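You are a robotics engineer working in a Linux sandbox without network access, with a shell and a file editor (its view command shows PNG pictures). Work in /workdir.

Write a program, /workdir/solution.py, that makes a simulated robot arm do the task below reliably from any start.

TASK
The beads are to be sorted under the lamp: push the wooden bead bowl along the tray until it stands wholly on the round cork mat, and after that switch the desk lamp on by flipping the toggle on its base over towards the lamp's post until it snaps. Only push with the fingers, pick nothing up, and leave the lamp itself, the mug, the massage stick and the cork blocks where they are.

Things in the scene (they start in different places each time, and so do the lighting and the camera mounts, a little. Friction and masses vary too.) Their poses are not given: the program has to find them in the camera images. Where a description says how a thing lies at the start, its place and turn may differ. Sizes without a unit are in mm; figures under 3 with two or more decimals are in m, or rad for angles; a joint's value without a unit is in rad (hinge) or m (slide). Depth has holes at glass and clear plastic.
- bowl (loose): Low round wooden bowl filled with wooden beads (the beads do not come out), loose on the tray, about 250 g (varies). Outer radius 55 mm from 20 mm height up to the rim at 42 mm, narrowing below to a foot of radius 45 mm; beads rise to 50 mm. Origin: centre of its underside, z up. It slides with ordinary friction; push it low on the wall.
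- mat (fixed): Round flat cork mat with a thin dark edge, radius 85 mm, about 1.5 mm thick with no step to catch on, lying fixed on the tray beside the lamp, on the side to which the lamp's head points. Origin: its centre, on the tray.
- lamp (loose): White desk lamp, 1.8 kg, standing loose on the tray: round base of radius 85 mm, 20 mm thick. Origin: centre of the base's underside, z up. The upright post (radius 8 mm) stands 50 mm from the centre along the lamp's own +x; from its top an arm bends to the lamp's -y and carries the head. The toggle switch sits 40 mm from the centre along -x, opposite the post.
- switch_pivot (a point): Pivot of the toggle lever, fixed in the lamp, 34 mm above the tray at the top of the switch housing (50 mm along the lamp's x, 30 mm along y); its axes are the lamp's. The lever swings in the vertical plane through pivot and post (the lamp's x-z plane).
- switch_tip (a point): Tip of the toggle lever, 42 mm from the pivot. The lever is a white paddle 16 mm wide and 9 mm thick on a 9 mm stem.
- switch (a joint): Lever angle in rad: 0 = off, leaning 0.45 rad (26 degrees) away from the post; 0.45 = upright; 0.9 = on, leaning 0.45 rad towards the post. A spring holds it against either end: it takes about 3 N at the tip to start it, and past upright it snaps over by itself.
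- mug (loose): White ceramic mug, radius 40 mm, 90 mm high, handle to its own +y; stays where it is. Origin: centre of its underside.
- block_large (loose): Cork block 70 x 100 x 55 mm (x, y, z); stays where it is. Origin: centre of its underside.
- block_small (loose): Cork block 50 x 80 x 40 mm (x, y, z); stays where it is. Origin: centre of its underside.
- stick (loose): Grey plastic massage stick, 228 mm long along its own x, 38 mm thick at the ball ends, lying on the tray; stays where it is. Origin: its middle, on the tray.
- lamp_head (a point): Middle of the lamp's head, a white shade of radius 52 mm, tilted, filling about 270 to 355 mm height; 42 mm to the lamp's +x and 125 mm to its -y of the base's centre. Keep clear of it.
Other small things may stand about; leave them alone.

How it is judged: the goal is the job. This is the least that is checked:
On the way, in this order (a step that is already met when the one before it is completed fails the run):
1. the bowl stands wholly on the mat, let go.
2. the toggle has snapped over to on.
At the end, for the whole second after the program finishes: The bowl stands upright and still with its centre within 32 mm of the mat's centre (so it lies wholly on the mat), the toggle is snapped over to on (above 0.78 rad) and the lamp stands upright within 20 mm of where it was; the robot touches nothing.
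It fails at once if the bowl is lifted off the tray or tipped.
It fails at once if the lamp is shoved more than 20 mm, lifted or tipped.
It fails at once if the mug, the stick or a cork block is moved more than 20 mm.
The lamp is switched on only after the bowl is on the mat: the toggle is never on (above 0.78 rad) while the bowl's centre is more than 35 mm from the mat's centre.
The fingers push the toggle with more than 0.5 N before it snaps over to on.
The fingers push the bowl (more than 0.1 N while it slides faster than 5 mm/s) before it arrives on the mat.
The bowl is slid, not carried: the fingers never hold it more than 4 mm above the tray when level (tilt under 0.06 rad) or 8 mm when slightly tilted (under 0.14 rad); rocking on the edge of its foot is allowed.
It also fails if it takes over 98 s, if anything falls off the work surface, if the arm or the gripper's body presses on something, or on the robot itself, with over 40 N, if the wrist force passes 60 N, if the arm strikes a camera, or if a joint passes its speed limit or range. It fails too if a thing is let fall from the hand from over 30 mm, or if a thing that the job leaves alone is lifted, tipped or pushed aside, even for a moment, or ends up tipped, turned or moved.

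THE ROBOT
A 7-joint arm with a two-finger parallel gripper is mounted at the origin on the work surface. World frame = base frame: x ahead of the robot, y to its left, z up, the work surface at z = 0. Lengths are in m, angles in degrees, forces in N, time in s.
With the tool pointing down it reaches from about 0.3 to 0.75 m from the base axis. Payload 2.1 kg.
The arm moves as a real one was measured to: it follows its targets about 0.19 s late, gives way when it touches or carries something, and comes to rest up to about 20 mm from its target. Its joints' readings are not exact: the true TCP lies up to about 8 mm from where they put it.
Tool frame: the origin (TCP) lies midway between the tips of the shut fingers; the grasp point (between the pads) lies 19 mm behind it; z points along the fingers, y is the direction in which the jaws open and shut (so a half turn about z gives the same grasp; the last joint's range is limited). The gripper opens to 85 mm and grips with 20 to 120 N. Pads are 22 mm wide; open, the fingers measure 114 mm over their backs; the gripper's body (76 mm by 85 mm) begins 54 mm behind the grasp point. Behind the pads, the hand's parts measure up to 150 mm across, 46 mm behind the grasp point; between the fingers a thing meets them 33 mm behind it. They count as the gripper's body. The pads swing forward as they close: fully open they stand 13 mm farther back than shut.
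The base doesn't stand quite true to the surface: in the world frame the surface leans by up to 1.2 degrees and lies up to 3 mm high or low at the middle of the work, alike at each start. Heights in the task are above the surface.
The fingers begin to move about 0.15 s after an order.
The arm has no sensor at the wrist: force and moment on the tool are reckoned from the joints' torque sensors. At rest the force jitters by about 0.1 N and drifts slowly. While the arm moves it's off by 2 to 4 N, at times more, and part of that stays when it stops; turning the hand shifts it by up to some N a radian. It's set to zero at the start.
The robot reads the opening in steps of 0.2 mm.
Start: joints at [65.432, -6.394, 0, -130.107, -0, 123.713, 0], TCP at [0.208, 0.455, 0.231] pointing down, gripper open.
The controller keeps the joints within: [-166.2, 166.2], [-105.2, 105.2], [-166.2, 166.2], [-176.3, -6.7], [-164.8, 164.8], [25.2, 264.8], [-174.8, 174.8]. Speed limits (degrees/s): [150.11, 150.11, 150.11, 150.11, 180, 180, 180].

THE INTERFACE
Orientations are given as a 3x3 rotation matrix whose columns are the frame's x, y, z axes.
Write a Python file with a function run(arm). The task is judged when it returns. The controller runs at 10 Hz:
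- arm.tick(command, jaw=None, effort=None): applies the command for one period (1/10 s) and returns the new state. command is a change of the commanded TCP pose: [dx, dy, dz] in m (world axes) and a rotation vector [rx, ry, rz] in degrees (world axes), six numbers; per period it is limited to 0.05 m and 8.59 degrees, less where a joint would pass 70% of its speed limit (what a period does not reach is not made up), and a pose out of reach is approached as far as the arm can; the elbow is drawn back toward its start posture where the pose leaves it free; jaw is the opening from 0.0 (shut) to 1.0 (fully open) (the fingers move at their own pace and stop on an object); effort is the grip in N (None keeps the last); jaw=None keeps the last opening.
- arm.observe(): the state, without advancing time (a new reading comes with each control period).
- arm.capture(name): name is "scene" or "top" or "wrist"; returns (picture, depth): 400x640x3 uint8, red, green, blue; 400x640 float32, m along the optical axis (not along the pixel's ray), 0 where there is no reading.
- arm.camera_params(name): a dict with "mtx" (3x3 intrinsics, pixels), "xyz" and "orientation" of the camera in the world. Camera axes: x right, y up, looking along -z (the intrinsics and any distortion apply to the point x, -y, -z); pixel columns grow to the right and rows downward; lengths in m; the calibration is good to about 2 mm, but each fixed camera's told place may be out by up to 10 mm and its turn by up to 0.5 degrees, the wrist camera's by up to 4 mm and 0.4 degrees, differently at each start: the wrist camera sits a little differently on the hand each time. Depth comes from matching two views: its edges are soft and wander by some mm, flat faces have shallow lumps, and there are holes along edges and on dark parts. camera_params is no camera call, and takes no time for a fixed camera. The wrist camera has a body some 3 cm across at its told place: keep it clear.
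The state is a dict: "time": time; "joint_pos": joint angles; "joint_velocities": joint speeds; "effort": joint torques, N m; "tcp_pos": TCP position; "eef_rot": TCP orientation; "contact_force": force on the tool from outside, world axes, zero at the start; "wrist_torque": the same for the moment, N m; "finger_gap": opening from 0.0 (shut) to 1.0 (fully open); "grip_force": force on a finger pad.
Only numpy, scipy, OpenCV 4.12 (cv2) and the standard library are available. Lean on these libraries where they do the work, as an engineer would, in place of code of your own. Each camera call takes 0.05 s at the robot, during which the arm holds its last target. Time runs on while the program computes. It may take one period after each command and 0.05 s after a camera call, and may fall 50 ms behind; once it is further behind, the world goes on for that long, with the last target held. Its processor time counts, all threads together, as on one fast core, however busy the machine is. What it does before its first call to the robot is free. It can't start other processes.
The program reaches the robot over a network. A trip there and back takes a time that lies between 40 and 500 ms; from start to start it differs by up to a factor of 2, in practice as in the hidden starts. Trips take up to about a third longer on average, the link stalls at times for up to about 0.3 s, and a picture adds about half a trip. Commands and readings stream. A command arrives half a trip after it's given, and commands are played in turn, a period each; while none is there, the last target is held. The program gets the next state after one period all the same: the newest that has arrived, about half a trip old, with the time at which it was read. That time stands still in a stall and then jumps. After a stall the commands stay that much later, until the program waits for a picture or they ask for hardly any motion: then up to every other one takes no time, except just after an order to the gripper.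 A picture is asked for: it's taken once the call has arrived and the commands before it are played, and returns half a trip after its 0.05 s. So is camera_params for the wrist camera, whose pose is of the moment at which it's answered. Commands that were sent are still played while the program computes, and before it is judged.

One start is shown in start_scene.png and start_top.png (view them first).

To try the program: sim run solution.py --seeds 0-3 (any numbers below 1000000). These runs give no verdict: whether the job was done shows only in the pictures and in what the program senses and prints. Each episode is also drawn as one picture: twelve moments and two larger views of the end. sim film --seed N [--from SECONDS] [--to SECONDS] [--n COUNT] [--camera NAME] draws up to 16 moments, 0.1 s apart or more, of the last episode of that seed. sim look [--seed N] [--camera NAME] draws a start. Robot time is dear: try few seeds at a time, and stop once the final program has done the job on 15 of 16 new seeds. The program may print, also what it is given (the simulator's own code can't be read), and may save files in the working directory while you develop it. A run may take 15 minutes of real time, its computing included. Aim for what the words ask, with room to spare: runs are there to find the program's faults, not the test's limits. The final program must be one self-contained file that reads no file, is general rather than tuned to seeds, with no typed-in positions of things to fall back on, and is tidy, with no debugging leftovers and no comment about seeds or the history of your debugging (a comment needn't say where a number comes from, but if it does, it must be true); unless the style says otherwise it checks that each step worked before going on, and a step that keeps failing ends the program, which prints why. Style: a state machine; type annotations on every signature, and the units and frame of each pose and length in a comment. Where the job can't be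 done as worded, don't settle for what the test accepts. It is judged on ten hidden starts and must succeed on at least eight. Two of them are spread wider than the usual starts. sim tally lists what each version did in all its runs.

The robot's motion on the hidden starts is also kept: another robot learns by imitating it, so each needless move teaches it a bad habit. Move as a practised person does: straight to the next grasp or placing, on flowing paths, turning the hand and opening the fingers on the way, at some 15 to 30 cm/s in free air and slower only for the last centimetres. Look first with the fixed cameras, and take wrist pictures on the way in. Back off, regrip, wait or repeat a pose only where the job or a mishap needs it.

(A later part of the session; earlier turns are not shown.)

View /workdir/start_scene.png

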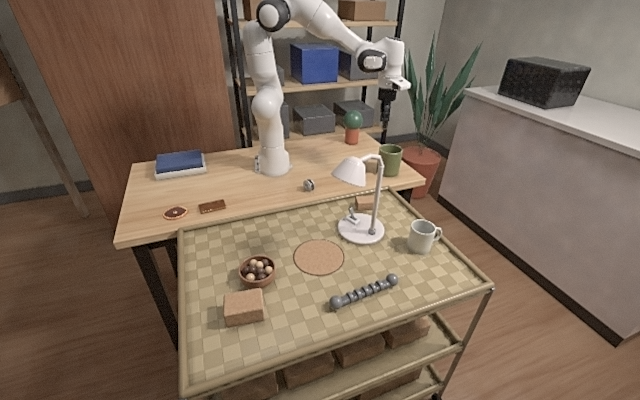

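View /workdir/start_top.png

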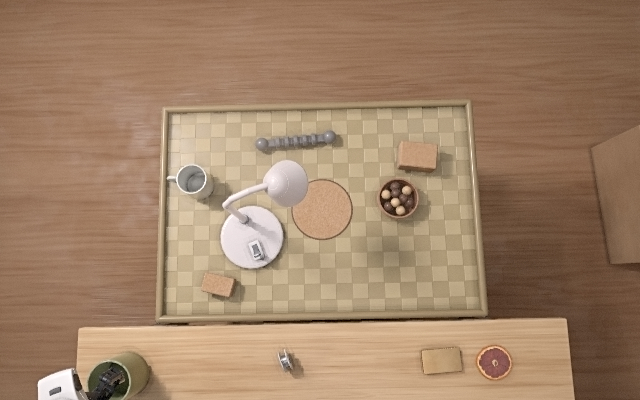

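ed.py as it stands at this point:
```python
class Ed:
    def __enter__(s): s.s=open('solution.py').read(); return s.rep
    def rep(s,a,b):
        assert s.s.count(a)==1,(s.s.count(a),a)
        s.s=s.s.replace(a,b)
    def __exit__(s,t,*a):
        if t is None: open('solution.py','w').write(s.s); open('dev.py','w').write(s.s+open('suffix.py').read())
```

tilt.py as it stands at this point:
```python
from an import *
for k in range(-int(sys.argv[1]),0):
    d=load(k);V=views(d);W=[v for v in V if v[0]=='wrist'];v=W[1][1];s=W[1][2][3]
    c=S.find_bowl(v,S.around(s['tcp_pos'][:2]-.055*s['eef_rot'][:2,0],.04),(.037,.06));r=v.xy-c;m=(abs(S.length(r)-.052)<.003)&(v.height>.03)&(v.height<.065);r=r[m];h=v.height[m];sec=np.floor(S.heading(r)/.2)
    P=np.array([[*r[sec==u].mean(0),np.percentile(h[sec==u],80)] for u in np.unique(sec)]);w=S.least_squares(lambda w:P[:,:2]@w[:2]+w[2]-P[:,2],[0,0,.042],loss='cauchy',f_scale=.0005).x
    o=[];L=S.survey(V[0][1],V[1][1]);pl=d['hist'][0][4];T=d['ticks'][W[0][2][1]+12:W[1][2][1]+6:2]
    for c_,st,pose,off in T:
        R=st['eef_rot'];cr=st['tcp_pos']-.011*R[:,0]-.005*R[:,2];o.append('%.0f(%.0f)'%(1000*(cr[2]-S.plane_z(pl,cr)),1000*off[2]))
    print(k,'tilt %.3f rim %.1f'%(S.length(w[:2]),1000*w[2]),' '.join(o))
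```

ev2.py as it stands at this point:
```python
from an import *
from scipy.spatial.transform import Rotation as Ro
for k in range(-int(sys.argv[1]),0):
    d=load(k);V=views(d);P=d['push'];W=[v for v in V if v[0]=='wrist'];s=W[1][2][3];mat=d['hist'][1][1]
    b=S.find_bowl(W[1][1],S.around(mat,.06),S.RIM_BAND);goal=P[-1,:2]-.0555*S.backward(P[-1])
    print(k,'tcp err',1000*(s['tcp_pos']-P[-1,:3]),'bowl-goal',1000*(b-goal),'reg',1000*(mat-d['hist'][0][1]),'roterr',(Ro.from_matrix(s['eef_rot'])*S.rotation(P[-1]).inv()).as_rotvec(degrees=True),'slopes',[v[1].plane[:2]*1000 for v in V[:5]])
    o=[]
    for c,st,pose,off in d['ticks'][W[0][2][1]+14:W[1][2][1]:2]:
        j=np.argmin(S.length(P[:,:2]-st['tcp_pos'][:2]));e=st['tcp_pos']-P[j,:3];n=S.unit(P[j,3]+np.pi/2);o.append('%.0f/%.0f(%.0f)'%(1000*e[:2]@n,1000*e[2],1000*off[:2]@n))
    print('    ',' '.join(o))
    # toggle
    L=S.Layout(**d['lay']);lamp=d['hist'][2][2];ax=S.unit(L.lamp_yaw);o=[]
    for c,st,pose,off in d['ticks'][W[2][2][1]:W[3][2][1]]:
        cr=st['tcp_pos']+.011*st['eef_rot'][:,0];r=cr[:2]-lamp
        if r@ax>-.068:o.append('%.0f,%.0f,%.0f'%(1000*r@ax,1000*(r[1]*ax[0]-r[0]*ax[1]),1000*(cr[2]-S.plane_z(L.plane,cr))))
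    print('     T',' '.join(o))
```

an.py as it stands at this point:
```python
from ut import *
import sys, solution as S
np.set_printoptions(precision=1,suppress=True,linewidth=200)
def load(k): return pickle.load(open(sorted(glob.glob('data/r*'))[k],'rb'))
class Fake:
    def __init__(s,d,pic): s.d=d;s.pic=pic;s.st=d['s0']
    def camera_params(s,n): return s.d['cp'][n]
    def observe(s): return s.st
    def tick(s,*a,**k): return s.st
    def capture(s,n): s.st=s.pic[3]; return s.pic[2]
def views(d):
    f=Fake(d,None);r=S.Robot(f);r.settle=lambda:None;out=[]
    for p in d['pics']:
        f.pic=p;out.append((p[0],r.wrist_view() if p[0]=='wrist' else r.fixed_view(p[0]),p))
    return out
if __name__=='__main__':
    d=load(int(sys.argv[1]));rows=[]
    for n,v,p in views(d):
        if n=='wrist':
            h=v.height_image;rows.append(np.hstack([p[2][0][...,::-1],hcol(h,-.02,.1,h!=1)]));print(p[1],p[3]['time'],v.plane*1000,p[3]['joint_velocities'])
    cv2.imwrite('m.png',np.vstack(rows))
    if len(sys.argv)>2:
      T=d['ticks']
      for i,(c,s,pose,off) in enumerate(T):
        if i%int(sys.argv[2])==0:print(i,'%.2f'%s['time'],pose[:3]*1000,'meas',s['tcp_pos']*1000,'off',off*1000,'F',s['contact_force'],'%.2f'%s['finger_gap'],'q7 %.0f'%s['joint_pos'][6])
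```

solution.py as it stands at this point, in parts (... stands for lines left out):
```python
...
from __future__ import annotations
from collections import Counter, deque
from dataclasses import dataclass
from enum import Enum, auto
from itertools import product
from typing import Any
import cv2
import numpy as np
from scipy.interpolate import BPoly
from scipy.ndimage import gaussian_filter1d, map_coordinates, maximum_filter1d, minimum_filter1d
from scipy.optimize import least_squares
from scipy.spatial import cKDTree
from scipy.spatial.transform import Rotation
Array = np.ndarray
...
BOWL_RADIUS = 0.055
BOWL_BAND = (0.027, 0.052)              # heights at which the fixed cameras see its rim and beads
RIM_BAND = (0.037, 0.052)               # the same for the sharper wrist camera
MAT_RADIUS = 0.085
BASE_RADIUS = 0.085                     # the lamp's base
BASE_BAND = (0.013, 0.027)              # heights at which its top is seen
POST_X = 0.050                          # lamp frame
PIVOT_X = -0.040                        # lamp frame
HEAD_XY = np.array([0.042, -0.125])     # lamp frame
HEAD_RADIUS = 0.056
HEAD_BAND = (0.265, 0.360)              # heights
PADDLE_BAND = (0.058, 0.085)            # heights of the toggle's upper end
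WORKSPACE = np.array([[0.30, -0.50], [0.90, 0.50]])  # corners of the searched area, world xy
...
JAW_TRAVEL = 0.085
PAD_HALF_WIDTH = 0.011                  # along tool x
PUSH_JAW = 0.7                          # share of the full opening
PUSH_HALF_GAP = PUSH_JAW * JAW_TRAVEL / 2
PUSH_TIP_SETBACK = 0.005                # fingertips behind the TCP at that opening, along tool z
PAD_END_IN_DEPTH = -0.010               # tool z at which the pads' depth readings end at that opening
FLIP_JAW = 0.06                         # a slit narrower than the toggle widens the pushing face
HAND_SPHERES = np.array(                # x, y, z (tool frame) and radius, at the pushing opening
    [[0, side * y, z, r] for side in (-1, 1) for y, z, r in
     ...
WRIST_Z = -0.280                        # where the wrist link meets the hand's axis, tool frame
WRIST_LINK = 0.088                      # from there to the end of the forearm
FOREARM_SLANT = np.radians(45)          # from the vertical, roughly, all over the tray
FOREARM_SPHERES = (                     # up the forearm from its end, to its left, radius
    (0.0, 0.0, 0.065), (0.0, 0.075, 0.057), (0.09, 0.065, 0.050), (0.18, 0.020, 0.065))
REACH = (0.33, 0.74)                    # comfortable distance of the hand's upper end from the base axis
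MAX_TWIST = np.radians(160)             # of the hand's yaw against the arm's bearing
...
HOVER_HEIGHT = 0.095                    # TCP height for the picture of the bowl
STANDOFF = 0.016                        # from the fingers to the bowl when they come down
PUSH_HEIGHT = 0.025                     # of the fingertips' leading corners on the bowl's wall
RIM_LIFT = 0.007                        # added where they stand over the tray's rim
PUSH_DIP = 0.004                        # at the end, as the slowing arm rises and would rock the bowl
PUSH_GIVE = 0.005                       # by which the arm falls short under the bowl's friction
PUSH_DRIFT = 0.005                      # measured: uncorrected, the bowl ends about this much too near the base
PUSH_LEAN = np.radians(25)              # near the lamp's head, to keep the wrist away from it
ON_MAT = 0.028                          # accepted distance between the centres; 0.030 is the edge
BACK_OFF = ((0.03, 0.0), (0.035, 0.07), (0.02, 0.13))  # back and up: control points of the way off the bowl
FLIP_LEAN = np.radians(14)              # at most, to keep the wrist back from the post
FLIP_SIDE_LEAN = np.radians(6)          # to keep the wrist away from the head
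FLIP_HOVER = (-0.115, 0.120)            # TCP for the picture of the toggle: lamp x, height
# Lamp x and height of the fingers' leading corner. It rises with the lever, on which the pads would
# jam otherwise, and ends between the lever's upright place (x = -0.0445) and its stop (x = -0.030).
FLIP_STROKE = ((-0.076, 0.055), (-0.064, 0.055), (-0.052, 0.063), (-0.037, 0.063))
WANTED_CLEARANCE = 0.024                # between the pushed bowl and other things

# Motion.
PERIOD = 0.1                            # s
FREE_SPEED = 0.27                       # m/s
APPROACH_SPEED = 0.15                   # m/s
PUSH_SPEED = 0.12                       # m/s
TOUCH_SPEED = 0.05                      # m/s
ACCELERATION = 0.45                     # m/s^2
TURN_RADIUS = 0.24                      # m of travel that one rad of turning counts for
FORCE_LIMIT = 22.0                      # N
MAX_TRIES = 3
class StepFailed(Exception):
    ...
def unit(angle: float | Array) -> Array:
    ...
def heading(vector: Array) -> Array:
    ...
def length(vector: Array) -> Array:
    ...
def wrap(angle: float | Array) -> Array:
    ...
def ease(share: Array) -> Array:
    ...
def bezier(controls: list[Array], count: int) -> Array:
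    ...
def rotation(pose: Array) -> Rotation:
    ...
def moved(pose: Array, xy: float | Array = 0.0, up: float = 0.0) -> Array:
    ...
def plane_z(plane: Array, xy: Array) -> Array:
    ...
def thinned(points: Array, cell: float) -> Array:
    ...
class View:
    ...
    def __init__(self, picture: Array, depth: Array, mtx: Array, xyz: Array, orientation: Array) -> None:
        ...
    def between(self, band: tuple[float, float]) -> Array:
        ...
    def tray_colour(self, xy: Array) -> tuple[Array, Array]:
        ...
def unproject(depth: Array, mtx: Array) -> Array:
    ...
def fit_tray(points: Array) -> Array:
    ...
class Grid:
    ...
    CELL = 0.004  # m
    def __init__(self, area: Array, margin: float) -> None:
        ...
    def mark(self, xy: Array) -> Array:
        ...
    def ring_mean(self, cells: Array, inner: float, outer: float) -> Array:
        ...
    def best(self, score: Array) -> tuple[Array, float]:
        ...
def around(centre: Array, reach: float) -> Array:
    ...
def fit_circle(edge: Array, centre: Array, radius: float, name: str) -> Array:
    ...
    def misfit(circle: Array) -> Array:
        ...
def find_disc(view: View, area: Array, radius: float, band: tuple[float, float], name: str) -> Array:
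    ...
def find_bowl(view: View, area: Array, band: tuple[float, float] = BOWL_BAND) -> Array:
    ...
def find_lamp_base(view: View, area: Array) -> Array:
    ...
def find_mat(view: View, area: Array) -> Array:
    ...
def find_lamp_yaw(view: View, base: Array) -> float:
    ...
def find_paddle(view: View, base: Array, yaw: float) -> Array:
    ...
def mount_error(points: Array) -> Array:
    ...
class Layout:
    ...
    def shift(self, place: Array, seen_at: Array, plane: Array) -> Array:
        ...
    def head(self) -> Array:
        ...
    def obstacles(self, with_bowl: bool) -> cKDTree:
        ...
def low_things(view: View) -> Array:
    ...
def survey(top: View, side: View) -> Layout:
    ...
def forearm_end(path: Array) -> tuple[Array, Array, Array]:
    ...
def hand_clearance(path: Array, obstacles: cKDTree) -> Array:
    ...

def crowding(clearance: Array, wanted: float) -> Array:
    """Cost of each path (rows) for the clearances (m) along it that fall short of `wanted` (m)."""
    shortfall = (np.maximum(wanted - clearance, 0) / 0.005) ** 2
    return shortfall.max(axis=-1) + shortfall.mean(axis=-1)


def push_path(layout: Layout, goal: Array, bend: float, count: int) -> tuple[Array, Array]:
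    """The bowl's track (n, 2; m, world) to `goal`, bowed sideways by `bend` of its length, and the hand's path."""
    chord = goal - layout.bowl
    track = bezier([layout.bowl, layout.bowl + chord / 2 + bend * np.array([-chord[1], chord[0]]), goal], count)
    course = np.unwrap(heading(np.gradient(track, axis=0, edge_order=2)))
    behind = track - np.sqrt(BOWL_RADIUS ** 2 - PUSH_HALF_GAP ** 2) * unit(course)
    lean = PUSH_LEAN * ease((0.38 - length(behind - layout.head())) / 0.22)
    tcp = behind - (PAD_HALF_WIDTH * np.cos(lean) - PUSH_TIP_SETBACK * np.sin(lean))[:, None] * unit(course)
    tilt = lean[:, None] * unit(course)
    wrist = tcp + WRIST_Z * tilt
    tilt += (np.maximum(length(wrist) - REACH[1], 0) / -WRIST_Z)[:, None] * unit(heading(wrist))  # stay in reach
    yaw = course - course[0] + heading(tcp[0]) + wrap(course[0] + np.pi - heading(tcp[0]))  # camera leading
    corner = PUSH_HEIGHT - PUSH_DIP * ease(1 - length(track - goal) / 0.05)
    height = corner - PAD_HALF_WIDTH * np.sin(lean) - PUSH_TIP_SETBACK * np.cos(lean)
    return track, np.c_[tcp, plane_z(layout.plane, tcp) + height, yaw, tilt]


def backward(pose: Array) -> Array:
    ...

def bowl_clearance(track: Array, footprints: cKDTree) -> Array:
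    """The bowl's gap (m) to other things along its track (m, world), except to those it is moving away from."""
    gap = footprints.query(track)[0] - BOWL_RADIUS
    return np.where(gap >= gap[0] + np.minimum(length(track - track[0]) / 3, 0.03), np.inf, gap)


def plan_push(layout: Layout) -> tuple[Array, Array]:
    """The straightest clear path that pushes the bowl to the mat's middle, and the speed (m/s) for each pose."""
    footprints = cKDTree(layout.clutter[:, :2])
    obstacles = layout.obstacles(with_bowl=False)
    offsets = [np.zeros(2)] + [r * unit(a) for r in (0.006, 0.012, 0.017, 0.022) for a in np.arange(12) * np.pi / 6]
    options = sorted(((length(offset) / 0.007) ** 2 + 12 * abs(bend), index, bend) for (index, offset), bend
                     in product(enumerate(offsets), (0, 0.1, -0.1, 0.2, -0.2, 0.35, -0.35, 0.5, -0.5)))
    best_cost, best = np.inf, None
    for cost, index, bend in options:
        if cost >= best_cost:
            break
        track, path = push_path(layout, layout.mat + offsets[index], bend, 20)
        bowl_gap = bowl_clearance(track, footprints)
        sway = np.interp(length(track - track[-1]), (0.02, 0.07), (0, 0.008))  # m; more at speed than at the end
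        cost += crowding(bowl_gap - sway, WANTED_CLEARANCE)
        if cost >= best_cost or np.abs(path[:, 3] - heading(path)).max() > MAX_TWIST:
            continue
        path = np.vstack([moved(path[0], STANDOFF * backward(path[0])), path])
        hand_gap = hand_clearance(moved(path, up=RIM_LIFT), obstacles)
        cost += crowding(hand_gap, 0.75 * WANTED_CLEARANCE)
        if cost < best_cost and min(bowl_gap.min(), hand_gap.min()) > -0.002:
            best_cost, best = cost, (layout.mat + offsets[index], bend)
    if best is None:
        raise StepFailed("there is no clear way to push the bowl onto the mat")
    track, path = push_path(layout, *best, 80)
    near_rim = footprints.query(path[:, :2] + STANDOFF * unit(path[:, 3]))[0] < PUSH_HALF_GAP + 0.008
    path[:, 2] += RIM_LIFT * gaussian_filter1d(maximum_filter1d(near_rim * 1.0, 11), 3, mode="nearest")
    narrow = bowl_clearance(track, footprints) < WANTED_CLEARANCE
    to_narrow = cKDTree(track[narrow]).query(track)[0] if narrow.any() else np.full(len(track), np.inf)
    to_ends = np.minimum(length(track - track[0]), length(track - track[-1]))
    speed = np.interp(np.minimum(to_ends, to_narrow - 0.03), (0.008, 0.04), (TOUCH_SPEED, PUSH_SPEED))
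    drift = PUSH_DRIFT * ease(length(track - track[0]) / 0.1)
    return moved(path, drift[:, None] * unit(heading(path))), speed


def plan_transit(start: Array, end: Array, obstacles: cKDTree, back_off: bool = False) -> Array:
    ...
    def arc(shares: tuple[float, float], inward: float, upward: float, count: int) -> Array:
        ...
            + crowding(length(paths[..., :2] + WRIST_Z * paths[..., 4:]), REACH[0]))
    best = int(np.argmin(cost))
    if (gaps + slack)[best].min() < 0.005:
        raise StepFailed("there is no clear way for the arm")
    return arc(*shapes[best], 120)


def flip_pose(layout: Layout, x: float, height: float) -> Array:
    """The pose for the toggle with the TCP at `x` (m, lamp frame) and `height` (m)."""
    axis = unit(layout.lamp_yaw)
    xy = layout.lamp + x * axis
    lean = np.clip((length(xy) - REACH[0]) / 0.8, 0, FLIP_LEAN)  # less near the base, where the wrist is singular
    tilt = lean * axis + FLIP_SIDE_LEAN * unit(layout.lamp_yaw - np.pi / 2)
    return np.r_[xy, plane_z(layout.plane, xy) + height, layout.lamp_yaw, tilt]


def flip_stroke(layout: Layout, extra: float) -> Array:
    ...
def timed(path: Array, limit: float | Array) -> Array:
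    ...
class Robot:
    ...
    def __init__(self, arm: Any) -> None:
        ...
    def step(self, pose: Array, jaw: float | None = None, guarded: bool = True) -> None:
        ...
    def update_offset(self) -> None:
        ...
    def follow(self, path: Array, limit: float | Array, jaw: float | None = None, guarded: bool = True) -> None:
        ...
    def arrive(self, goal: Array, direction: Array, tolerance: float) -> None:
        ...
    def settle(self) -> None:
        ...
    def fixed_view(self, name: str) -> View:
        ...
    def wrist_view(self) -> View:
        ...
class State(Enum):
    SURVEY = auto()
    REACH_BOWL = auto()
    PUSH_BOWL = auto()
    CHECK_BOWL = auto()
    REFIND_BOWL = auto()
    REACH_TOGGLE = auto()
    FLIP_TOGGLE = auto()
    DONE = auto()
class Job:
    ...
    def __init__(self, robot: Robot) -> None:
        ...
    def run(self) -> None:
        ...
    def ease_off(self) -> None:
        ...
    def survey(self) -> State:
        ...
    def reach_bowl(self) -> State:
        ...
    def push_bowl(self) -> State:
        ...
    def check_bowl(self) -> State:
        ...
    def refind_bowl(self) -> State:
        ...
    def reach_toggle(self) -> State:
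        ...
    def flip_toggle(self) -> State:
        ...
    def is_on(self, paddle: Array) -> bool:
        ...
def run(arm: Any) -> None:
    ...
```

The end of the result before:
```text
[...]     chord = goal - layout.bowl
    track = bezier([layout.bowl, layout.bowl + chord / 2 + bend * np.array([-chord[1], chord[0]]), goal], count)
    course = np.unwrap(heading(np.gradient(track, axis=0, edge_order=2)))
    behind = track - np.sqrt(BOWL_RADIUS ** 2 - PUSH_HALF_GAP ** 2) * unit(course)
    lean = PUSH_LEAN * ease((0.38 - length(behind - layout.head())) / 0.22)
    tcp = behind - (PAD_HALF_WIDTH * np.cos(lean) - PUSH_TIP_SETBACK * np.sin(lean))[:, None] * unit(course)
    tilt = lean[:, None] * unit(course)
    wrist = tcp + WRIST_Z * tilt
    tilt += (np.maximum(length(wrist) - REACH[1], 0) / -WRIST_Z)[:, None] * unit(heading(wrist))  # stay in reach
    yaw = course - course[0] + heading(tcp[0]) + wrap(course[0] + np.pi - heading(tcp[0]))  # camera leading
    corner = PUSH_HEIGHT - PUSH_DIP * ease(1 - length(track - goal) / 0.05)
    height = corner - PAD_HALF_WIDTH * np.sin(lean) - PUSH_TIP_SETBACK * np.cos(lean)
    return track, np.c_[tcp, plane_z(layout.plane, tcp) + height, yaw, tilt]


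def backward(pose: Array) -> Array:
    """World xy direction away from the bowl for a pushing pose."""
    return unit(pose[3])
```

```bash
cd /workdir; cp solution.py keep.py; python3 - <<'E'
from ed import Ed
s=open('solution.py').read()
i=s.index("def plan_push");print(s[i:s.index("def flip_pose")])
with Ed() as rep:
    rep('''bend: float, count: int) -> tuple[Array, Array]:
    """The bowl's track (n, 2; m, world) to `goal`, bowed sideways by `bend` of its length, and the hand's path."""''','''bend: float, roll: float, count: int) -> tuple[Array, Array]:
    """The bowl's track (n, 2; m, world) to `goal`, bowed sideways by `bend` of its length, and the hand's path.

    Near the lamp's head the hand leans back, and by `roll` (rad) to the left of its course.
    """''')
    rep("    lean = PUSH_LEAN * ease((0.38 - length(behind - layout.head())) / 0.22)\n","    nearness = ease((0.38 - length(behind - layout.head())) / 0.22)\n    lean = PUSH_LEAN * nearness\n")
    rep("    tilt = lean[:, None] * unit(course)\n","    tilt = nearness[:, None] * (PUSH_LEAN * unit(course) + roll * unit(course - np.pi / 2))\n")
    a=s.index("    options = sorted");b=s.index("        if cost >= best_cost:\n")
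    rep(s[a:b],'''    bends, rolls = (0, 0.1, -0.1, 0.2, -0.2, 0.35, -0.35, 0.5, -0.5), (0, PUSH_ROLL)
    options = sorted(((length(offset) / 0.007) ** 2 + 12 * abs(bend) + 8 * roll, index, bend, roll)
                     for (index, offset), bend, roll in product(enumerate(offsets), bends, rolls))
    best_cost, best = np.inf, None
    for cost, index, bend, roll in options:
''')
    rep("offsets[index], bend, 20)","offsets[index], bend, roll, 20)")
    rep("(layout.mat + offsets[index], bend)","(layout.mat + offsets[index], bend, roll)")
    rep("ON_MAT =","PUSH_ROLL = np.radians(11)              # sideways, added only where the forearm needs the room\nON_MAT =")
E
for i in 1 2 3; do OMP_NUM_THREADS=1 python3 stress.py $i | grep -v "mat \[ \?[78]" | tail -n +4 > st$i.txt & done; wait; cat st?.txt; OMP_NUM_THREADS=1 python3 off.py | grep -o "goal.*"
```

```text
def plan_push(layout: Layout) -> tuple[Array, Array]:
    """The straightest clear path that pushes the bowl to the mat's middle, and the speed (m/s) for each pose."""
    footprints = cKDTree(layout.clutter[:, :2])
    obstacles = layout.obstacles(with_bowl=False)
    offsets = [np.zeros(2)] + [r * unit(a) for r in (0.006, 0.012, 0.017, 0.022) for a in np.arange(12) * np.pi / 6]
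    options = sorted(((length(offset) / 0.007) ** 2 + 12 * abs(bend), index, bend) for (index, offset), bend
                     in product(enumerate(offsets), (0, 0.1, -0.1, 0.2, -0.2, 0.35, -0.35, 0.5, -0.5)))
    best_cost, best = np.inf, None
    for cost, index, bend in options:
        if cost >= best_cost:
            break
        track, path = push_path(layout, layout.mat + offsets[index], bend, 20)
        bowl_gap = bowl_clearance(track, footprints)
        sway = np.interp(length(track - track[-1]), (0.02, 0.07), (0, 0.008))  # m; more at speed than at the end
        cost += crowding(bowl_gap - sway, WANTED_CLEARANCE)
        if cost >= best_cost or np.abs(path[:, 3] - heading(path)).max() > MAX_TWIST:
            continue
        path = np.vstack([moved(path[0], STANDOFF * backward(path[0])), path])
        hand_gap = hand_clearance(moved(path, up=RIM_LIFT), obstacles)
        cost += crowding(hand_gap, 0.75 * WANTED_CLEARANCE)
        if cost < best_cost and min(bowl_gap.min(), hand_gap.min()) > -0.002:
            best_cost, best = cost, (layout.mat + offsets[index], bend)
    if best is None:
        raise StepFailed("there is no clear way to push the bowl onto the mat")
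    track, path = push_path(layout, *best, 80)
    near_rim = footprints.query(path[:, :2] + STANDOFF * unit(path[:, 3]))[0] < PUSH_HALF_GAP + 0.008
    path[:, 2] += RIM_LIFT * gaussian_filter1d(maximum_filter1d(near_rim * 1.0, 11), 3, mode="nearest")
    narrow = bowl_clearance(track, footprints) < WANTED_CLEARANCE
    to_narrow = cKDTree(track[narrow]).query(track)[0] if narrow.any() else np.full(len(track), np.inf)
    to_ends = np.minimum(length(track - track[0]), length(track - track[-1]))
    speed = np.interp(np.minimum(to_ends, to_narrow - 0.03), (0.008, 0.04), (TOUCH_SPEED, PUSH_SPEED))
    drift = PUSH_DRIFT * ease(length(track - track[0]) / 0.1)
    return moved(path, drift[:, None] * unit(heading(path))), speed


def plan_transit(start: Array, end: Array, obstacles: cKDTree, back_off: bool = False) -> Array:
    """The shortest clear arc between two poses, bowed up and towards the base; it may first back off the bowl."""
    lead = [moved(start[:3], back * backward(start), up) for back, up in BACK_OFF] if back_off else []
    unturned = 0.045 if back_off else 0.0  # m before the hand starts to turn

    def arc(shares: tuple[float, float], inward: float, upward: float, count: int) -> Array:
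        inner = [start[:3] + share * (end[:3] - start[:3]) for share in shares]
        inner = [moved(point, -inward * unit(heading(start + end)), upward) for point in inner]
        xyz = bezier([start[:3], *lead, *inner, end[:3]], count)
        travelled = np.r_[0, np.cumsum(length(np.diff(xyz, axis=0)))]
        share = ease((travelled - unturned) / max(travelled[-1] - unturned, 0.001))
        return np.c_[xyz, start[3:] + share[:, None] * (end[3:] - start[3:])]

    shapes = list(product(((0.25, 0.75), (0.55, 0.95)), np.arange(0, 0.29, 0.035), (0.0, 0.04, 0.08)))
    paths = np.array([arc(*shape, 28) for shape in shapes])
    gaps = hand_clearance(paths.reshape(-1, 6), obstacles).reshape(len(shapes), -1)
    from_ends = np.minimum(length(paths[..., :3] - start[:3]), length(paths[..., :3] - end[:3]))
    slack = np.maximum(0.04 - 0.4 * from_ends, 0)  # the ends may lie close to things
    cost = (length(np.diff(paths[..., :3], axis=1)).sum(axis=1) / 0.01 + crowding(gaps + slack, 0.045)
            + crowding(length(paths[..., :2] + WRIST_Z * paths[..., 4:]), REACH[0]))
    best = int(np.argmin(cost))
    if (gaps + slack)[best].min() < 0.005:
        raise StepFailed("there is no clear way for the arm")
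    return arc(*shapes[best], 120)



q4 -167 -100 q7 55 q6 156 v 0.40 arm 19 [32.1  inf 18.  19.9 39.3] lamp [498.5  98.9] yaw -15 mat [446.1 -98.6] bowl [ 505.1 -248.3]
q4 -153 -89 q7 91 q6 147 v 0.44 arm 19 [ inf  inf 28.7 29.9 49. ] lamp [614.  308.5] yaw -34 mat [501.5 143.3] bowl [ 602.9 -282. ]
q4 -164 -76 q7 77 q6 151 v 0.44 arm 11 [43.7  inf 11.5 12.8 49.2] lamp [557.4 180.7] yaw -21 mat [486.   -9.2] bowl [ 642.2 -182.7]
q4 -158 -84 q7 77 q6 153 v 0.44 arm 15 [44.8  inf 14.3 15.9 48.9] lamp [606.  196.2] yaw -24 mat [520.4   8.3] bowl [ 627.4 -229. ]
q4 -158 -96 q7 98 q6 172 v 0.32 arm 18 [ inf  inf  inf 36.  49.3] lamp [568.5  79.4] yaw 29 mat [ 672.2 -111.5] bowl [ 535.4 -341.9]
q4 -152 -71 q7 63 q6 151 v 0.59 arm 20 [51.1  inf 15.3 16.9 49.3] lamp [723.5  48.8] yaw -31 mat [ 616.5 -130.5] bowl [ 655.  -254.8]
q4 -164 -100 q7 76 q6 151 v 0.39 arm 14 [46.   inf 17.4 18.9 49.1] lamp [561.4  91.1] yaw -30 mat [456.2 -93.1] bowl [ 515.5 -328. ]
q4 -164 -73 q7 83 q6 147 v 0.42 arm 8 [22.8 16.2 13.8 15.3 49.2] lamp [574.8 128.8] yaw -33 mat [461.7 -47.9] bowl [ 665.3 -186. ]
FAIL t1 there is no clear way for the arm lamp [497.   58.9] yaw -12 mat [ 454.2 -149.7] bowl [ 650.  -323.5]
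q4 -164 -76 q7 82 q6 153 v 0.45 arm 16 [45.   inf 18.6 19.8 49.1] lamp [596.3 180.5] yaw -29 mat [487.7 -11.5] bowl [ 634.7 -172.9]
12 of 150
q4 -158 -73 q7 74 q6 157 v 0.50 arm 19 [31.9 26.6 27.2 30.8 48.9] lamp [612.7 123.9] yaw -27 mat [523.7 -49.7] bowl [ 647.6 -230.9]
q4 -167 -95 q7 133 q6 157 v 0.41 arm 16 [ inf  inf 11.9 13.5 48.9] lamp [661.6 295.8] yaw -27 mat [571.4 116.4] bowl [ 445.8 -201.6]
q4 -161 -76 q7 75 q6 152 v 0.41 arm 19 [44.   inf 20.3 22.1 49.3] lamp [566.4 167.3] yaw -20 mat [496.  -28.1] bowl [ 617.6 -351.3]
q4 -166 -77 q7 76 q6 151 v 0.46 arm 14 [38.4  inf 15.2 16.5 48.9] lamp [581.2 101.2] yaw -28 mat [480.1 -92.8] bowl [ 571.3 -193.6]
q4 -158 -100 q7 93 q6 150 v 0.41 arm 16 [52.2  inf 26.8 28.1 49.1] lamp [547.9 307.5] yaw -29 mat [447.3 126.9] bowl [ 572.4 -247. ]
q4 -168 -75 q7 76 q6 151 v 0.46 arm 6 [38.6  inf  6.9  8.4 48.9] lamp [584.8 104.5] yaw -27 mat [482.8 -93.8] bowl [ 599.8 -190.8]
11 of 150
q4 -163 -74 q7 70 q6 153 v 0.46 arm 15 [45.5  inf 12.7 14.3 49. ] lamp [604.4 102.2] yaw -23 mat [523.6 -92.7] bowl [ 642.2 -339.5]
q4 -168 -74 q7 68 q6 157 v 0.46 arm 20 [35.6 42.2 19.8 21.4 49.1] lamp [594.7  80.1] yaw -22 mat [ 521.1 -102.5] bowl [ 657.2 -270.6]
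q4 -167 -73 q7 27 q6 162 v 0.50 arm -4 [ 8.6  3.8  4.6  8.5 35.7] lamp [488.7  72.3] yaw 3 mat [ 500.4 -131.4] bowl [ 668.  -238.7]
q4 -154 -104 q7 81 q6 153 v 0.48 arm 14 [47.   inf 18.4 19.8 49.4] lamp [609.1 176.5] yaw -31 mat [502.8   1.9] bowl [ 557.1 -225.2]
FAIL push there is no clear way to push the bowl onto the mat lamp [632.5 312.1] yaw -32 mat [521.2 135.2] bowl [ 482.7 -325.4]
q4 -168 -88 q7 74 q6 152 v 0.42 arm 15 [39.3  inf 18.9 20.2 48.9] lamp [566.8  99.3] yaw -27 mat [477.1 -78.2] bowl [ 567.3 -255.6]
q4 -165 -92 q7 55 q6 158 v 0.42 arm 17 [44.3  inf 18.2 20.1 46. ] lamp [545.7  96. ] yaw -12 mat [503.7 -95.6] bowl [ 554.3 -315.5]
q4 -164 -100 q7 74 q6 158 v 0.44 arm 18 [51.7  inf 18.4 19.8 49. ] lamp [593.2 152.3] yaw -22 mat [517.7 -32. ] bowl [ 586.7 -220.2]
q4 -155 -79 q7 82 q6 153 v 0.47 arm 8 [50.3  inf 12.  13.4 49.4] lamp [604.9 190.7] yaw -31 mat [502.3  22.3] bowl [ 596.2 -350.5]
11 of 150
goal [0.005 0.001] matgap 0.057 bowlgap 0.085 t [0.148 0.012 0.045 0.059]
goal [ 0.004 -0.   ] matgap 0.078 bowlgap 0.071 t [0.134 0.011 0.031 0.041]
goal [0.005 0.002] matgap 0.054 bowlgap 0.040 t [0.143 0.012 0.051 0.051]
goal [0.022 0.001] matgap -0.002 bowlgap 0.085 t [0.138 0.166 0.05  0.052]
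goal [ 0.015 -0.004] matgap 0.004 bowlgap 0.027 t [0.138 0.126 0.046 0.051]
goal [ 0.006 -0.   ] matgap 0.057 bowlgap 0.081 t [0.133 0.012 0.04  0.048]
goal [0.005 0.001] matgap 0.075 bowlgap 0.036 t [0.138 0.012 0.048 0.05 ]
goal [0.005 0.001] matgap 0.064 bowlgap 0.039 t [0.148 0.012 0.05  0.05 ]
```

```bash
cd /workdir; awk 'length>120{print FILENAME":"FNR}' solution.py; cat > inject.py <<'E'

_pp=push_path; _fs=flip_stroke; _n=[0]
def push_path(l,g,b,r,c): return _pp(l,g,b,PUSH_ROLL,c)
def flip_stroke(l,e):
    _n[0]+=1
    return _fs(l,-.022 if _n[0]==1 else e)
E
cat dev.py inject.py > mishap.py; sim run mishap.py --seeds 24 | grep -v "mount"; python3 tilt.py 1; python3 ev.py 1; python3 ev2.py 1 | cut -c1-220
```

```text
seed 24: ran (27.37 s, 0.42 s of it while the program computed)
  peaks (forces smoothed over 0.04 s; joint_speed as a share of its limit): {'wrist_N': 11.87, 'joint_speed': 0.4}
  printed:
      shift [  2.9 -17.9] dz 8.6
      shift [-2.6  2.8] dz -3.8
    the bowl is 21 mm from the mat's centre
      shift [7.8 2.6] dz -1.3
    the toggle's end is -17 mm from its pivot towards the post
    the toggle's end is -18 mm from its pivot towards the post
    FLIP_TOGGLE failed: the toggle did not snap over
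      shift [0.7 2.7] dz 1.6
    the toggle's end is -18 mm from its pivot towards the post
    FLIP_TOGGLE failed: the hand did not get to the end of its push
      shift [ 1.1 -0.7] dz 0.5
    the toggle's end is +12 mm from its pivot towards the post
    done: the bowl is on the mat and the lamp is on
seed 24 drawn, picture: /workdir/pics/film_34_24.png
1 run
-1 tilt 0.006 rim 41.6 25(-5) 21(-5) 21(-6) 20(-8) 20(-9) 20(-10) 21(-11) 21(-12) 24(-13) 27(-12) 29(-10) 28(-9) 27(-9) 27(-8) 27(-6) 27(-6) 26(-6) 26(-6) 26(-6) 26(-6) 26(-1) 26(-1) 27(-1)
-1 ['lamp 3.3', 'bowl [14.  -8.9]', 'lamp 2.4', 'bowl [13.3 -9.8]'] plan [14.3 -6.5] moves ['(327,158):0.1', '(398,171):0.0', '(221,184):0.0', '(301,248):0.1', '(221,242):0.4'] Fmax 11.1 q4 -163 q7 63
-1 tcp err [-0.7  0.5  5.3] bowl-goal [ 1.6 -1.1] reg [-2.6  2.8] roterr [-0.7  0.7 -0.3] slopes [array([-4.7, -5.1]), array([ -2.1, -13.1]), array([-11.8, -19.8]), array([ -4.2, -12.6]), array([ -7.4, -26.9])]
     3/-4(1) 2/-4(1) 2/-5(2) 0/-5(2) -1/-4(1) -1/-4(1) 1/-4(2) 1/-1(2) 1/2(2) -0/4(2) -1/3(2) -1/3(1) -0/4(1) 0/5(2) 0/5(2) 0/5(2) -0/5(2) -0/5(2) -0/5(2)
     T -65,-0,57 -61,0,58 -59,0,59 -60,1,59 -60,2,59 -60,3,59 -61,5,59 -64,8,59
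```

```bash
cd /workdir; python3 -c "
from an import *
d=load(-1);T=d['ticks'];L=S.Layout(**d['lay']);lamp=d['hist'][3][2];ax=S.unit(L.lamp_yaw);n=S.unit(L.lamp_yaw+np.pi/2);print(np.degrees(L.lamp_yaw),[h[2]*1000 for h in d['hist']],[p[1] for p in d['pics']])
P=[p[1] for p in d['pics']]
for j in list(range(P[6]-3,P[7])):
  st=T[j][1];cr=st['tcp_pos']+.011*st['eef_rot'][:,0];r=cr[:2]-lamp;F=st['contact_force'];q=T[j][2][:2]+.011*ax-lamp;print(j,'%.2f'%st['time'],'ref %.0f'%(1000*q@ax),1000*np.array([r@ax,r@n,cr[2]-S.plane_z(L.plane,cr)]),np.array([F[:2]@ax,F[:2]@n,F[2]]),'off',1000*np.array([T[j][3][:2]@ax,T[j][3][2]]),'%.2f'%st['finger_gap'],st['grip_force'])
"
```

```text
-22.368838388930058 [array([517.7,  61. ]), array([515.2,  63.8]), array([523. ,  66.4]), array([522. ,  66.7]), array([523.1,  66. ])] [0, 0, 45, 96, 125, 157, 164, 226, 226, 226]
161 18.46 ref -102 [-87.6   8.5 120.2] [-0.6  1.5 -1.2] off [ 5.5 -3. ] 0.70 0.0
162 18.56 ref -104 [-92.9   5.2 117.8] [ 0.2  4.3 -0.4] off [ 5.5 -3. ] 0.70 0.0
163 18.66 ref -104 [-97.    1.9 116.6] [ 1.8  2.8 -0.9] off [ 5.5 -3. ] 0.70 0.0
164 19.05 ref -101 [-102.    -1.2  117.5] [ 0.7  1.1 -0.2] off [ 7.7 -5.1] 0.70 0.0
165 19.15 ref -101 [-102.1   -1.2  117.5] [0.7 1.1 0.1] off [ 7.5 -5.1] 0.70 0.0
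166 19.25 ref -101 [-102.2   -1.3  117.4] [ 0.8  0.6 -0. ] off [ 7.3 -5. ] 0.70 0.0
167 19.34 ref -101 [-102.9   -1.9  116.7] [1.3 0.1 0.8] off [ 7.2 -5. ] 0.56 0.0
168 19.45 ref -99 [-104.9   -3.6  114.7] [-1.8  1.5 -0.5] off [ 7.2 -5. ] 0.37 0.0
169 19.55 ref -96 [-106.9   -5.7  110.8] [-0.8  1.6  1.6] off [ 7.2 -5. ] 0.19 0.0
170 19.65 ref -92 [-106.8   -6.4  103.3] [-0.6 -0.1 -0.3] off [ 7.2 -5. ] 0.06 0.0
171 19.75 ref -86 [-105.7   -6.8   92.6] [-2.1  1.3  0.1] off [ 7.2 -5. ] 0.06 0.0
172 19.85 ref -79 [-104.1   -7.    80.8] [-3.1  0.8 -1.8] off [ 7.2 -5. ] 0.06 0.0
173 19.95 ref -74 [-102.5   -8.2   69.8] [-2.5  0.8 -0.1] off [ 7.2 -5. ] 0.06 0.0
174 20.05 ref -69 [-98.5  -9.2  62.8] [-0.1  1.5 -1.4] off [ 7.2 -5. ] 0.06 0.0
175 20.15 ref -64 [-92.5  -9.4  60. ] [-0.7  2.5 -1.8] off [ 7.2 -5. ] 0.06 0.0
176 20.25 ref -60 [-86.   -9.   60.1] [-1.1 -2.   0.9] off [ 7.2 -5. ] 0.06 0.0
177 20.35 ref -55 [-80.1  -8.4  61.6] [-1.6  1.6 -1.4] off [ 7.2 -5. ] 0.06 0.0
178 20.45 ref -50 [-75.   -8.1  63.4] [-1.4  2.4 -2. ] off [ 7.2 -5. ] 0.06 0.0
179 20.55 ref -46 [-70.3  -8.1  65.1] [-0.3  1.6 -1.5] off [ 7.3 -4.4] 0.06 0.0
180 20.64 ref -41 [-66.   -8.3  66.5] [-0.4  1.  -1.4] off [ 7.1 -1.9] 0.06 0.0
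181 20.75 ref -36 [-61.   -8.5  67.8] [-1.5  1.3 -1.6] off [6.7 0.6] 0.06 0.0
182 20.85 ref -34 [-57.5  -8.3  68.3] [-6.1 -2.   6.2] off [6.7 0.6] 0.06 4.929539015865885
183 20.95 ref -34 [-56.6  -8.1  68.6] [-7.  -3.7  7.8] off [6.7 0.6] 0.06 5.503366441698745
184 21.05 ref -34 [-55.3  -8.   69.3] [-7.8 -3.1  7.1] off [6.7 0.6] 0.06 5.454574695322663
185 21.12 ref -32 [-54.2  -8.   69.8] [-7.7 -2.3  6.6] off [6.7 0.6] 0.06 5.144323433632962
186 21.12 ref -31 [-54.2  -8.   69.8] [-7.7 -2.3  6.6] off [6.7 0.6] 0.06 5.144323433632962
187 21.35 ref -29 [-49.1  -8.1  71.9] [-5.3 -3.   5.5] off [6.7 0.6] 0.06 3.968161961529404
188 21.45 ref -29 [-46.5  -7.7  72.5] [-4.1 -2.   3. ] off [6.7 0.6] 0.06 2.06576588912867
189 21.55 ref -29 [-45.3  -6.6  70.9] [-1.8 -0.3 -0.2] off [6.7 0.6] 0.06 0.23785440484061837
190 21.65 ref -29 [-45.1  -5.7  67.1] [-2.3 -0.3 -0.2] off [6.7 0.6] 0.06 0.30368810752406716
191 21.75 ref -29 [-44.2  -5.   64.1] [-2.9  0.3 -0.8] off [6.7 0.6] 0.06 0.27966968016698956
192 21.85 ref -29 [-43.1  -4.8  62.5] [-1.6  2.3 -0.7] off [6.7 0.6] 0.06 0.14036536086109663
193 21.94 ref -29 [-42.1  -4.6  62. ] [-0.9  1.5 -0.9] off [6.7 0.6] 0.06 0.0
194 22.04 ref -29 [-41.3  -4.6  62.2] [-0.5  2.1 -0.3] off [6.7 0.6] 0.06 0.0
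195 22.15 ref -28 [-41.   -4.5  62.4] [-0.1  3.3  0.3] off [6.7 0.6] 0.06 0.0
196 22.24 ref -26 [-41.   -4.5  62.4] [0.1 3.6 0.6] off [6.7 0.6] 0.06 0.0
197 22.35 ref -25 [-41.   -4.4  62.4] [0.2 3.6 0.4] off [6.7 0.6] 0.06 0.0
198 22.45 ref -23 [-40.9  -4.4  62.5] [-0.4  3.7  0.4] off [6.7 0.6] 0.06 0.0
199 22.55 ref -22 [-40.4  -4.5  62.7] [-0.6  3.7  0.4] off [6.7 0.6] 0.06 0.0
200 22.65 ref -20 [-39.2  -4.6  63.1] [-1.5  3.6 -0.8] off [6.7 0.6] 0.06 0.0
201 22.75 ref -19 [-37.8  -4.7  63.3] [-0.8  2.5 -1.2] off [6.7 0.6] 0.06 0.0
202 22.85 ref -17 [-36.2  -4.8  63.4] [-2.   3.5 -2.3] off [4.6 1. ] 0.06 0.0
203 22.95 ref -19 [-34.7  -4.7  63.4] [-1.   3.4 -0.5] off [2.8 1.2] 0.06 0.0
204 23.05 ref -24 [-33.2  -4.7  63.3] [-1.1  2.4 -0.3] off [2.3 1.4] 0.06 0.0
205 23.15 ref -29 [-31.6  -4.6  63.2] [-0.2  3.1 -0.4] off [2.3 1.4] 0.06 0.0
206 23.25 ref -32 [-30.1  -4.5  63.2] [-0.2  3.2 -0.3] off [2.3 1.4] 0.06 0.0
207 23.35 ref -34 [-28.9  -3.8  63.4] [-0.3  2.2  0.2] off [2.3 1.4] 0.06 0.0
208 23.45 ref -36 [-28.6  -2.   64.2] [-0.9  1.   0.3] off [2.3 1.4] 0.06 0.0
209 23.55 ref -37 [-29.    1.2  65.5] [-2.5  1.5  0.4] off [2.3 1.4] 0.06 0.0
210 23.65 ref -37 [-29.5   5.1  70.1] [-0.   0.8 -0.1] off [2.3 1.4] 0.06 0.0
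211 23.75 ref -37 [-30.    7.   78.6] [-1.   2.4 -1.4] off [2.3 1.4] 0.06 0.0
212 23.85 ref -37 [-30.4   7.5  90.4] [-0.8  1.6 -1. ] off [2.3 1.4] 0.06 0.0
213 23.95 ref -37 [-30.6   7.2 103.7] [-0.5  1.5 -2. ] off [2.3 1.4] 0.06 0.0
214 24.05 ref -39 [-31.3   6.7 116.9] [-1.1  2.9 -0.4] off [2.3 1.4] 0.06 0.0
215 24.15 ref -44 [-32.2   6.  129. ] [-1.3  1.2 -0.3] off [2.3 1.4] 0.06 0.0
216 24.25 ref -52 [-32.9   5.5 138.5] [-1.3  1.9 -1.8] off [2.3 1.4] 0.06 0.0
217 24.35 ref -64 [-33.4   5.3 144.6] [-0.6  1.  -2.1] off [2.3 1.4] 0.06 0.0
218 24.45 ref -78 [-33.8   5.4 147.2] [-2.2  2.4 -1.1] off [2.3 1.4] 0.17 0.0
219 24.55 ref -89 [-35.3   6.2 146.6] [ 1.6  3.3 -0.9] off [2.3 1.4] 0.35 0.0
220 24.65 ref -97 [-40.3   6.9 143.3] [0.1 1.7 0.8] off [2.6 1.4] 0.52 0.0
221 24.75 ref -102 [-49.3   7.5 137.5] [-0.2  2.1  0.2] off [2.3 1.4] 0.69 0.0
222 24.84 ref -104 [-60.3   8.2 131. ] [0.8 1.4 0.1] off [2.3 1.4] 0.70 0.0
223 24.95 ref -104 [-74.3   8.7 123.8] [ 0.5  0.3 -0.1] off [2.3 1.4] 0.70 0.0
224 25.04 ref -104 [-84.4   8.5 119.1] [-1.3  0.1 -1.5] off [2.3 1.4] 0.70 0.0
225 25.15 ref -104 [-93.    7.4 115.7] [-1.1  2.7 -0.2] off [2.3 1.4] 0.70 0.0
```

```bash
cd /workdir; python3 - <<'E'
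from ed import Ed
with Ed() as rep:
    rep("((-0.076, 0.055), (-0.064, 0.055), (-0.052, 0.063), (-0.037, 0.063))","((-0.076, 0.055), (-0.064, 0.053), (-0.052, 0.061), (-0.037, 0.061))")
E
python3 - <<'E'
import ast
t=ast.parse(open('/workdir/solution.py').read())
for n in ast.walk(t):
    if isinstance(n,ast.FunctionDef) and (n.returns is None or any(a.annotation is None and a.arg!='self' for a in n.args.args)):print('unannotated',n.name)
import re,collections
s=open('/workdir/solution.py').read();c=collections.Counter(re.findall(r'\w+',s))
print([k for k in re.findall(r'^(?:def )?([A-Za-z_]\w+)(?: =|\()',s,re.M) if c[k]<2])
E
md5sum solution.py; sim run solution.py --seeds 100-103
```

```text
[]
c0d86dd57bfeb4adf16d2b80149d7e07  solution.py
seed 100: ran (19.67 s, 0.5 s of it while the program computed)
  peaks (forces smoothed over 0.04 s; joint_speed as a share of its limit): {'wrist_N': 3.79, 'joint_speed': 0.41}
  printed:
    the bowl is 25 mm from the mat's centre
    the toggle's end is -19 mm from its pivot towards the post
    the toggle's end is +12 mm from its pivot towards the post
    done: the bowl is on the mat and the lamp is on
seed 101: ran (19.72 s, 0.34 s of it while the program computed)
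  peaks (forces smoothed over 0.04 s; joint_speed as a share of its limit): {'wrist_N': 7.81, 'joint_speed': 0.29}
  printed:
    the bowl is 3 mm from the mat's centre
    the toggle's end is -18 mm from its pivot towards the post
    the toggle's end is +12 mm from its pivot towards the post
    done: the bowl is on the mat and the lamp is on
seed 102: ran (18.97 s, 0.27 s of it while the program computed)
  peaks (forces smoothed over 0.04 s; joint_speed as a share of its limit): {'wrist_N': 4.04, 'joint_speed': 0.44}
  printed:
    the bowl is 7 mm from the mat's centre
    the toggle's end is -19 mm from its pivot towards the post
    the toggle's end is +11 mm from its pivot towards the post
    done: the bowl is on the mat and the lamp is on
seed 103: ran (21.55 s, 0.39 s of it while the program computed)
  peaks (forces smoothed over 0.04 s; joint_speed as a share of its limit): {'wrist_N': 4.13, 'joint_speed': 0.3}
  printed:
    the bowl is 7 mm from the mat's centre
    the toggle's end is -17 mm from its pivot towards the post
    the toggle's end is +12 mm from its pivot towards the post
    done: the bowl is on the mat and the lamp is on
seed 100 drawn, picture: /workdir/pics/film_38_100.png
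seed 101 drawn, picture: /workdir/pics/film_38_101.png
seed 102 drawn, picture: /workdir/pics/film_38_102.png
seed 103 drawn, picture: /workdir/pics/film_38_103.png
4 run
```

```bash
cd /workdir; cat > cmp.py <<'E'
import sys,subprocess,glob,cv2,numpy as np
rows=[]
for s in sys.argv[1:]:
    subprocess.run(['sim','look','--seed',s,'--camera','top'],capture_output=True)
    a=cv2.imread(f'pics/look_{s}.png');f=cv2.imread(sorted(glob.glob(f'pics/film_*_{s}.png'),key=lambda p:int(p.split('_')[1]))[-1])[675:]
    b=cv2.resize(f[:,600:],(533,400),interpolation=cv2.INTER_AREA);w=cv2.resize(f[:,:600],(400,300))
    rows.append((a,b,w))
def align(a,b):
    best=None
    for sc in np.arange(.8,1.3,.005):
        t=cv2.resize(b,None,fx=sc,fy=sc);y,x=int(70*sc),int(90*sc);t=t[y:y+int(240*sc),x:x+int(350*sc)]
        _,v,_,p=cv2.minMaxLoc(cv2.matchTemplate(a,t,cv2.TM_CCOEFF_NORMED))
        if best is None or v>best[0]:best=(v,sc,p[0]-x,p[1]-y)
    return cv2.warpAffine(b,np.float32([[best[1],0,best[2]],[0,best[1],best[3]]]),(640,400))
out=[]
for a,b,w in rows:
    b=align(a,b);c=lambda i:cv2.resize(i[85:330,135:505],(453,300));out.append(np.hstack([c(a),c(b),c(cv2.absdiff(a,b))*2,w]))
cv2.imwrite('m.png',np.vstack(out))
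E
python3 cmp.py 100 101 102 103
```

View /workdir/m.png

```text
[ WARN:0@0.747] global loadsave.cpp:275 findDecoder imread_('pics/look_100.png'): can't open/read file: check file path/integrity
[ WARN:0@1.426] global loadsave.cpp:275 findDecoder imread_('pics/look_101.png'): can't open/read file: check file path/integrity
[ WARN:0@2.102] global loadsave.cpp:275 findDecoder imread_('pics/look_102.png'): can't open/read file: check file path/integrity
[ WARN:0@2.830] global loadsave.cpp:275 findDecoder imread_('pics/look_103.png'): can't open/read file: check file path/integrity
Traceback (most recent call last):
  File "/workdir/cmp.py", line 17, in <module>
    b=align(a,b);c=lambda i:cv2.resize(i[85:330,135:505],(453,300));out.append(np.hstack([c(a),c(b),c(cv2.absdiff(a,b))*2,w]))
  File "/workdir/cmp.py", line 12, in align
    _,v,_,p=cv2.minMaxLoc(cv2.matchTemplate(a,t,cv2.TM_CCOEFF_NORMED))
                          ~~~~~~~~~~~~~~~~~^^^^^^^^^^^^^^^^^^^^^^^^^^
cv2.error: OpenCV(4.12.0) /io/opencv/modules/imgproc/src/templmatch.cpp:1168: error: (-215:Assertion failed) (depth == CV_8U || depth == CV_32F) && type == _templ.type() && _img.dims() <= 2 in function 'matchTemplate'
```

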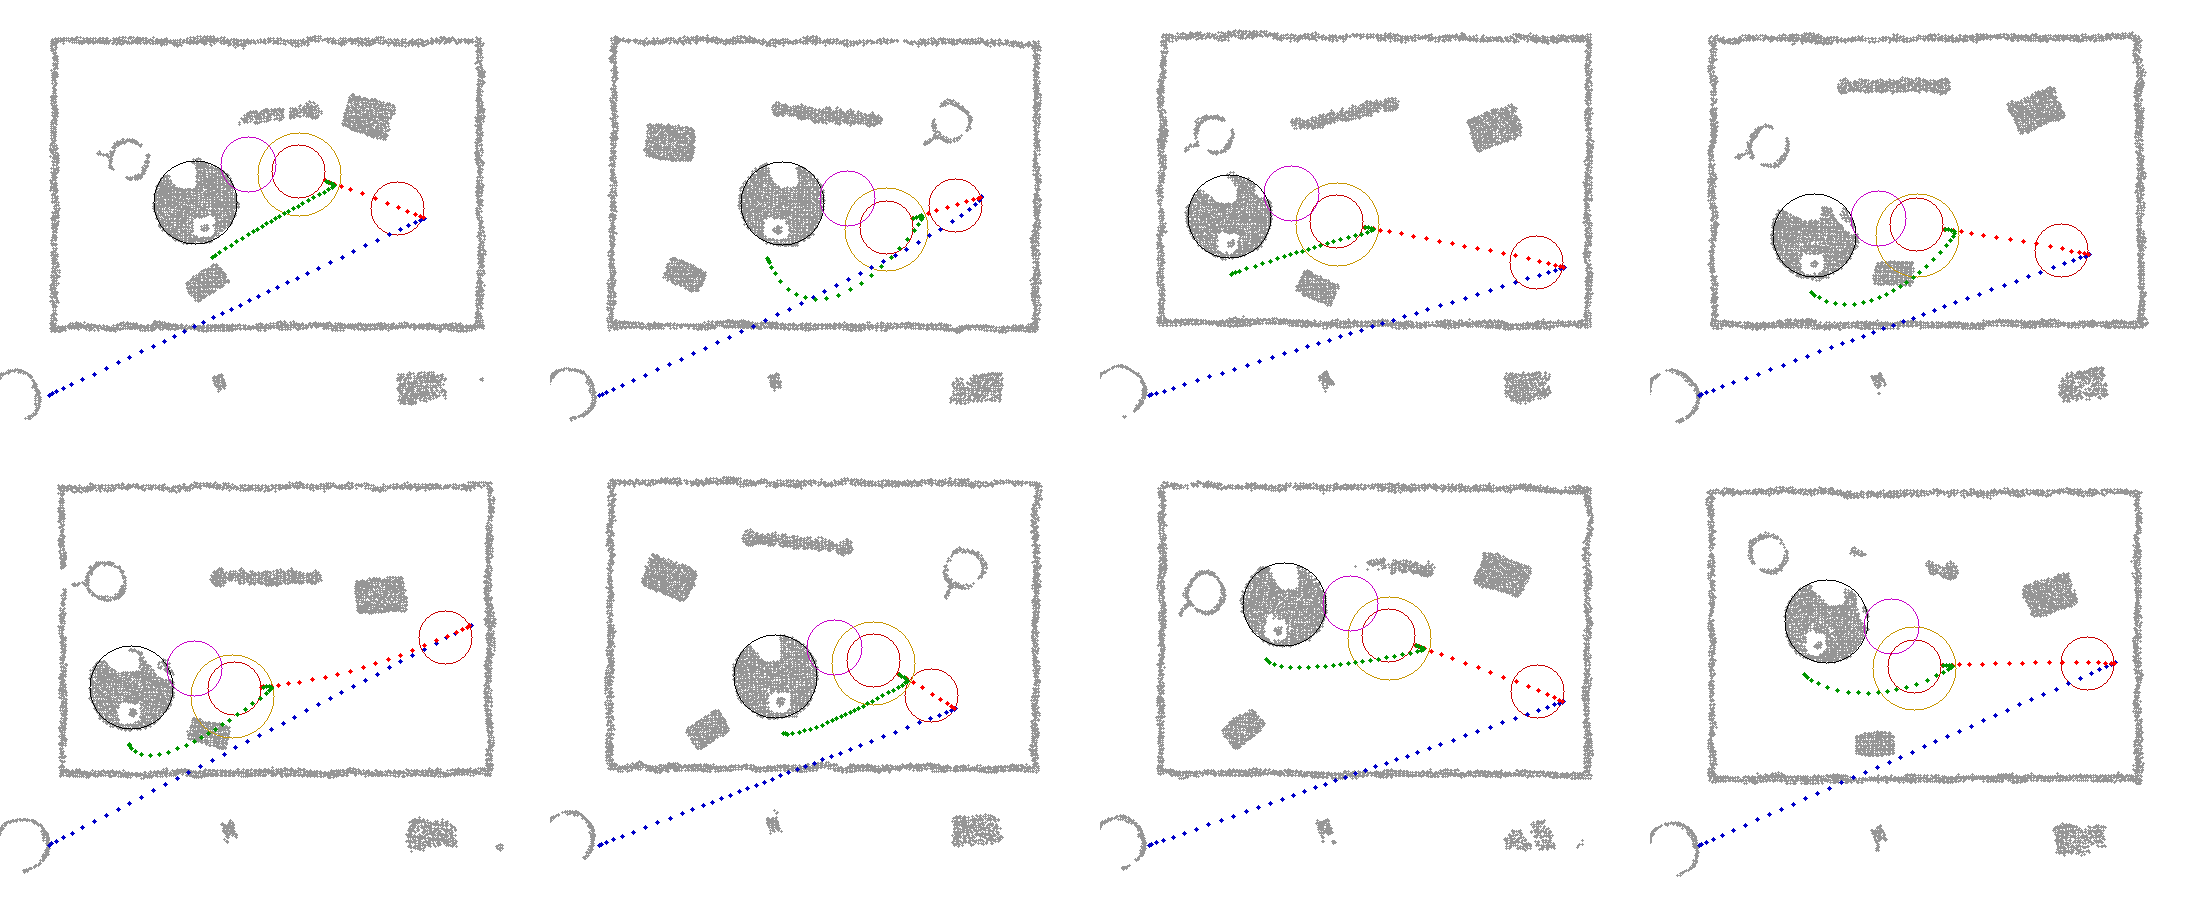

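```bash
cd /workdir; ls pics | grep look | tail -20 | tr '\n' ' '; sim film --seed 100 --from 0 --to 30 --n 2 --camera top; python3 -c "
import cv2,glob,os
f=max(glob.glob('pics/part*'),key=os.path.getmtime);print(f,cv2.imread(f).shape)"
```

```text
look_1.png look_10.png look_11.png look_12.png look_13.png look_14.png look_15.png look_16.png look_2.png look_3.png look_4.png look_5.png look_6.png look_7.png look_8.png look_9.png picture: /workdir/pics/part_2_100.png
pics/part_2_100.png (450, 1200, 3)
```

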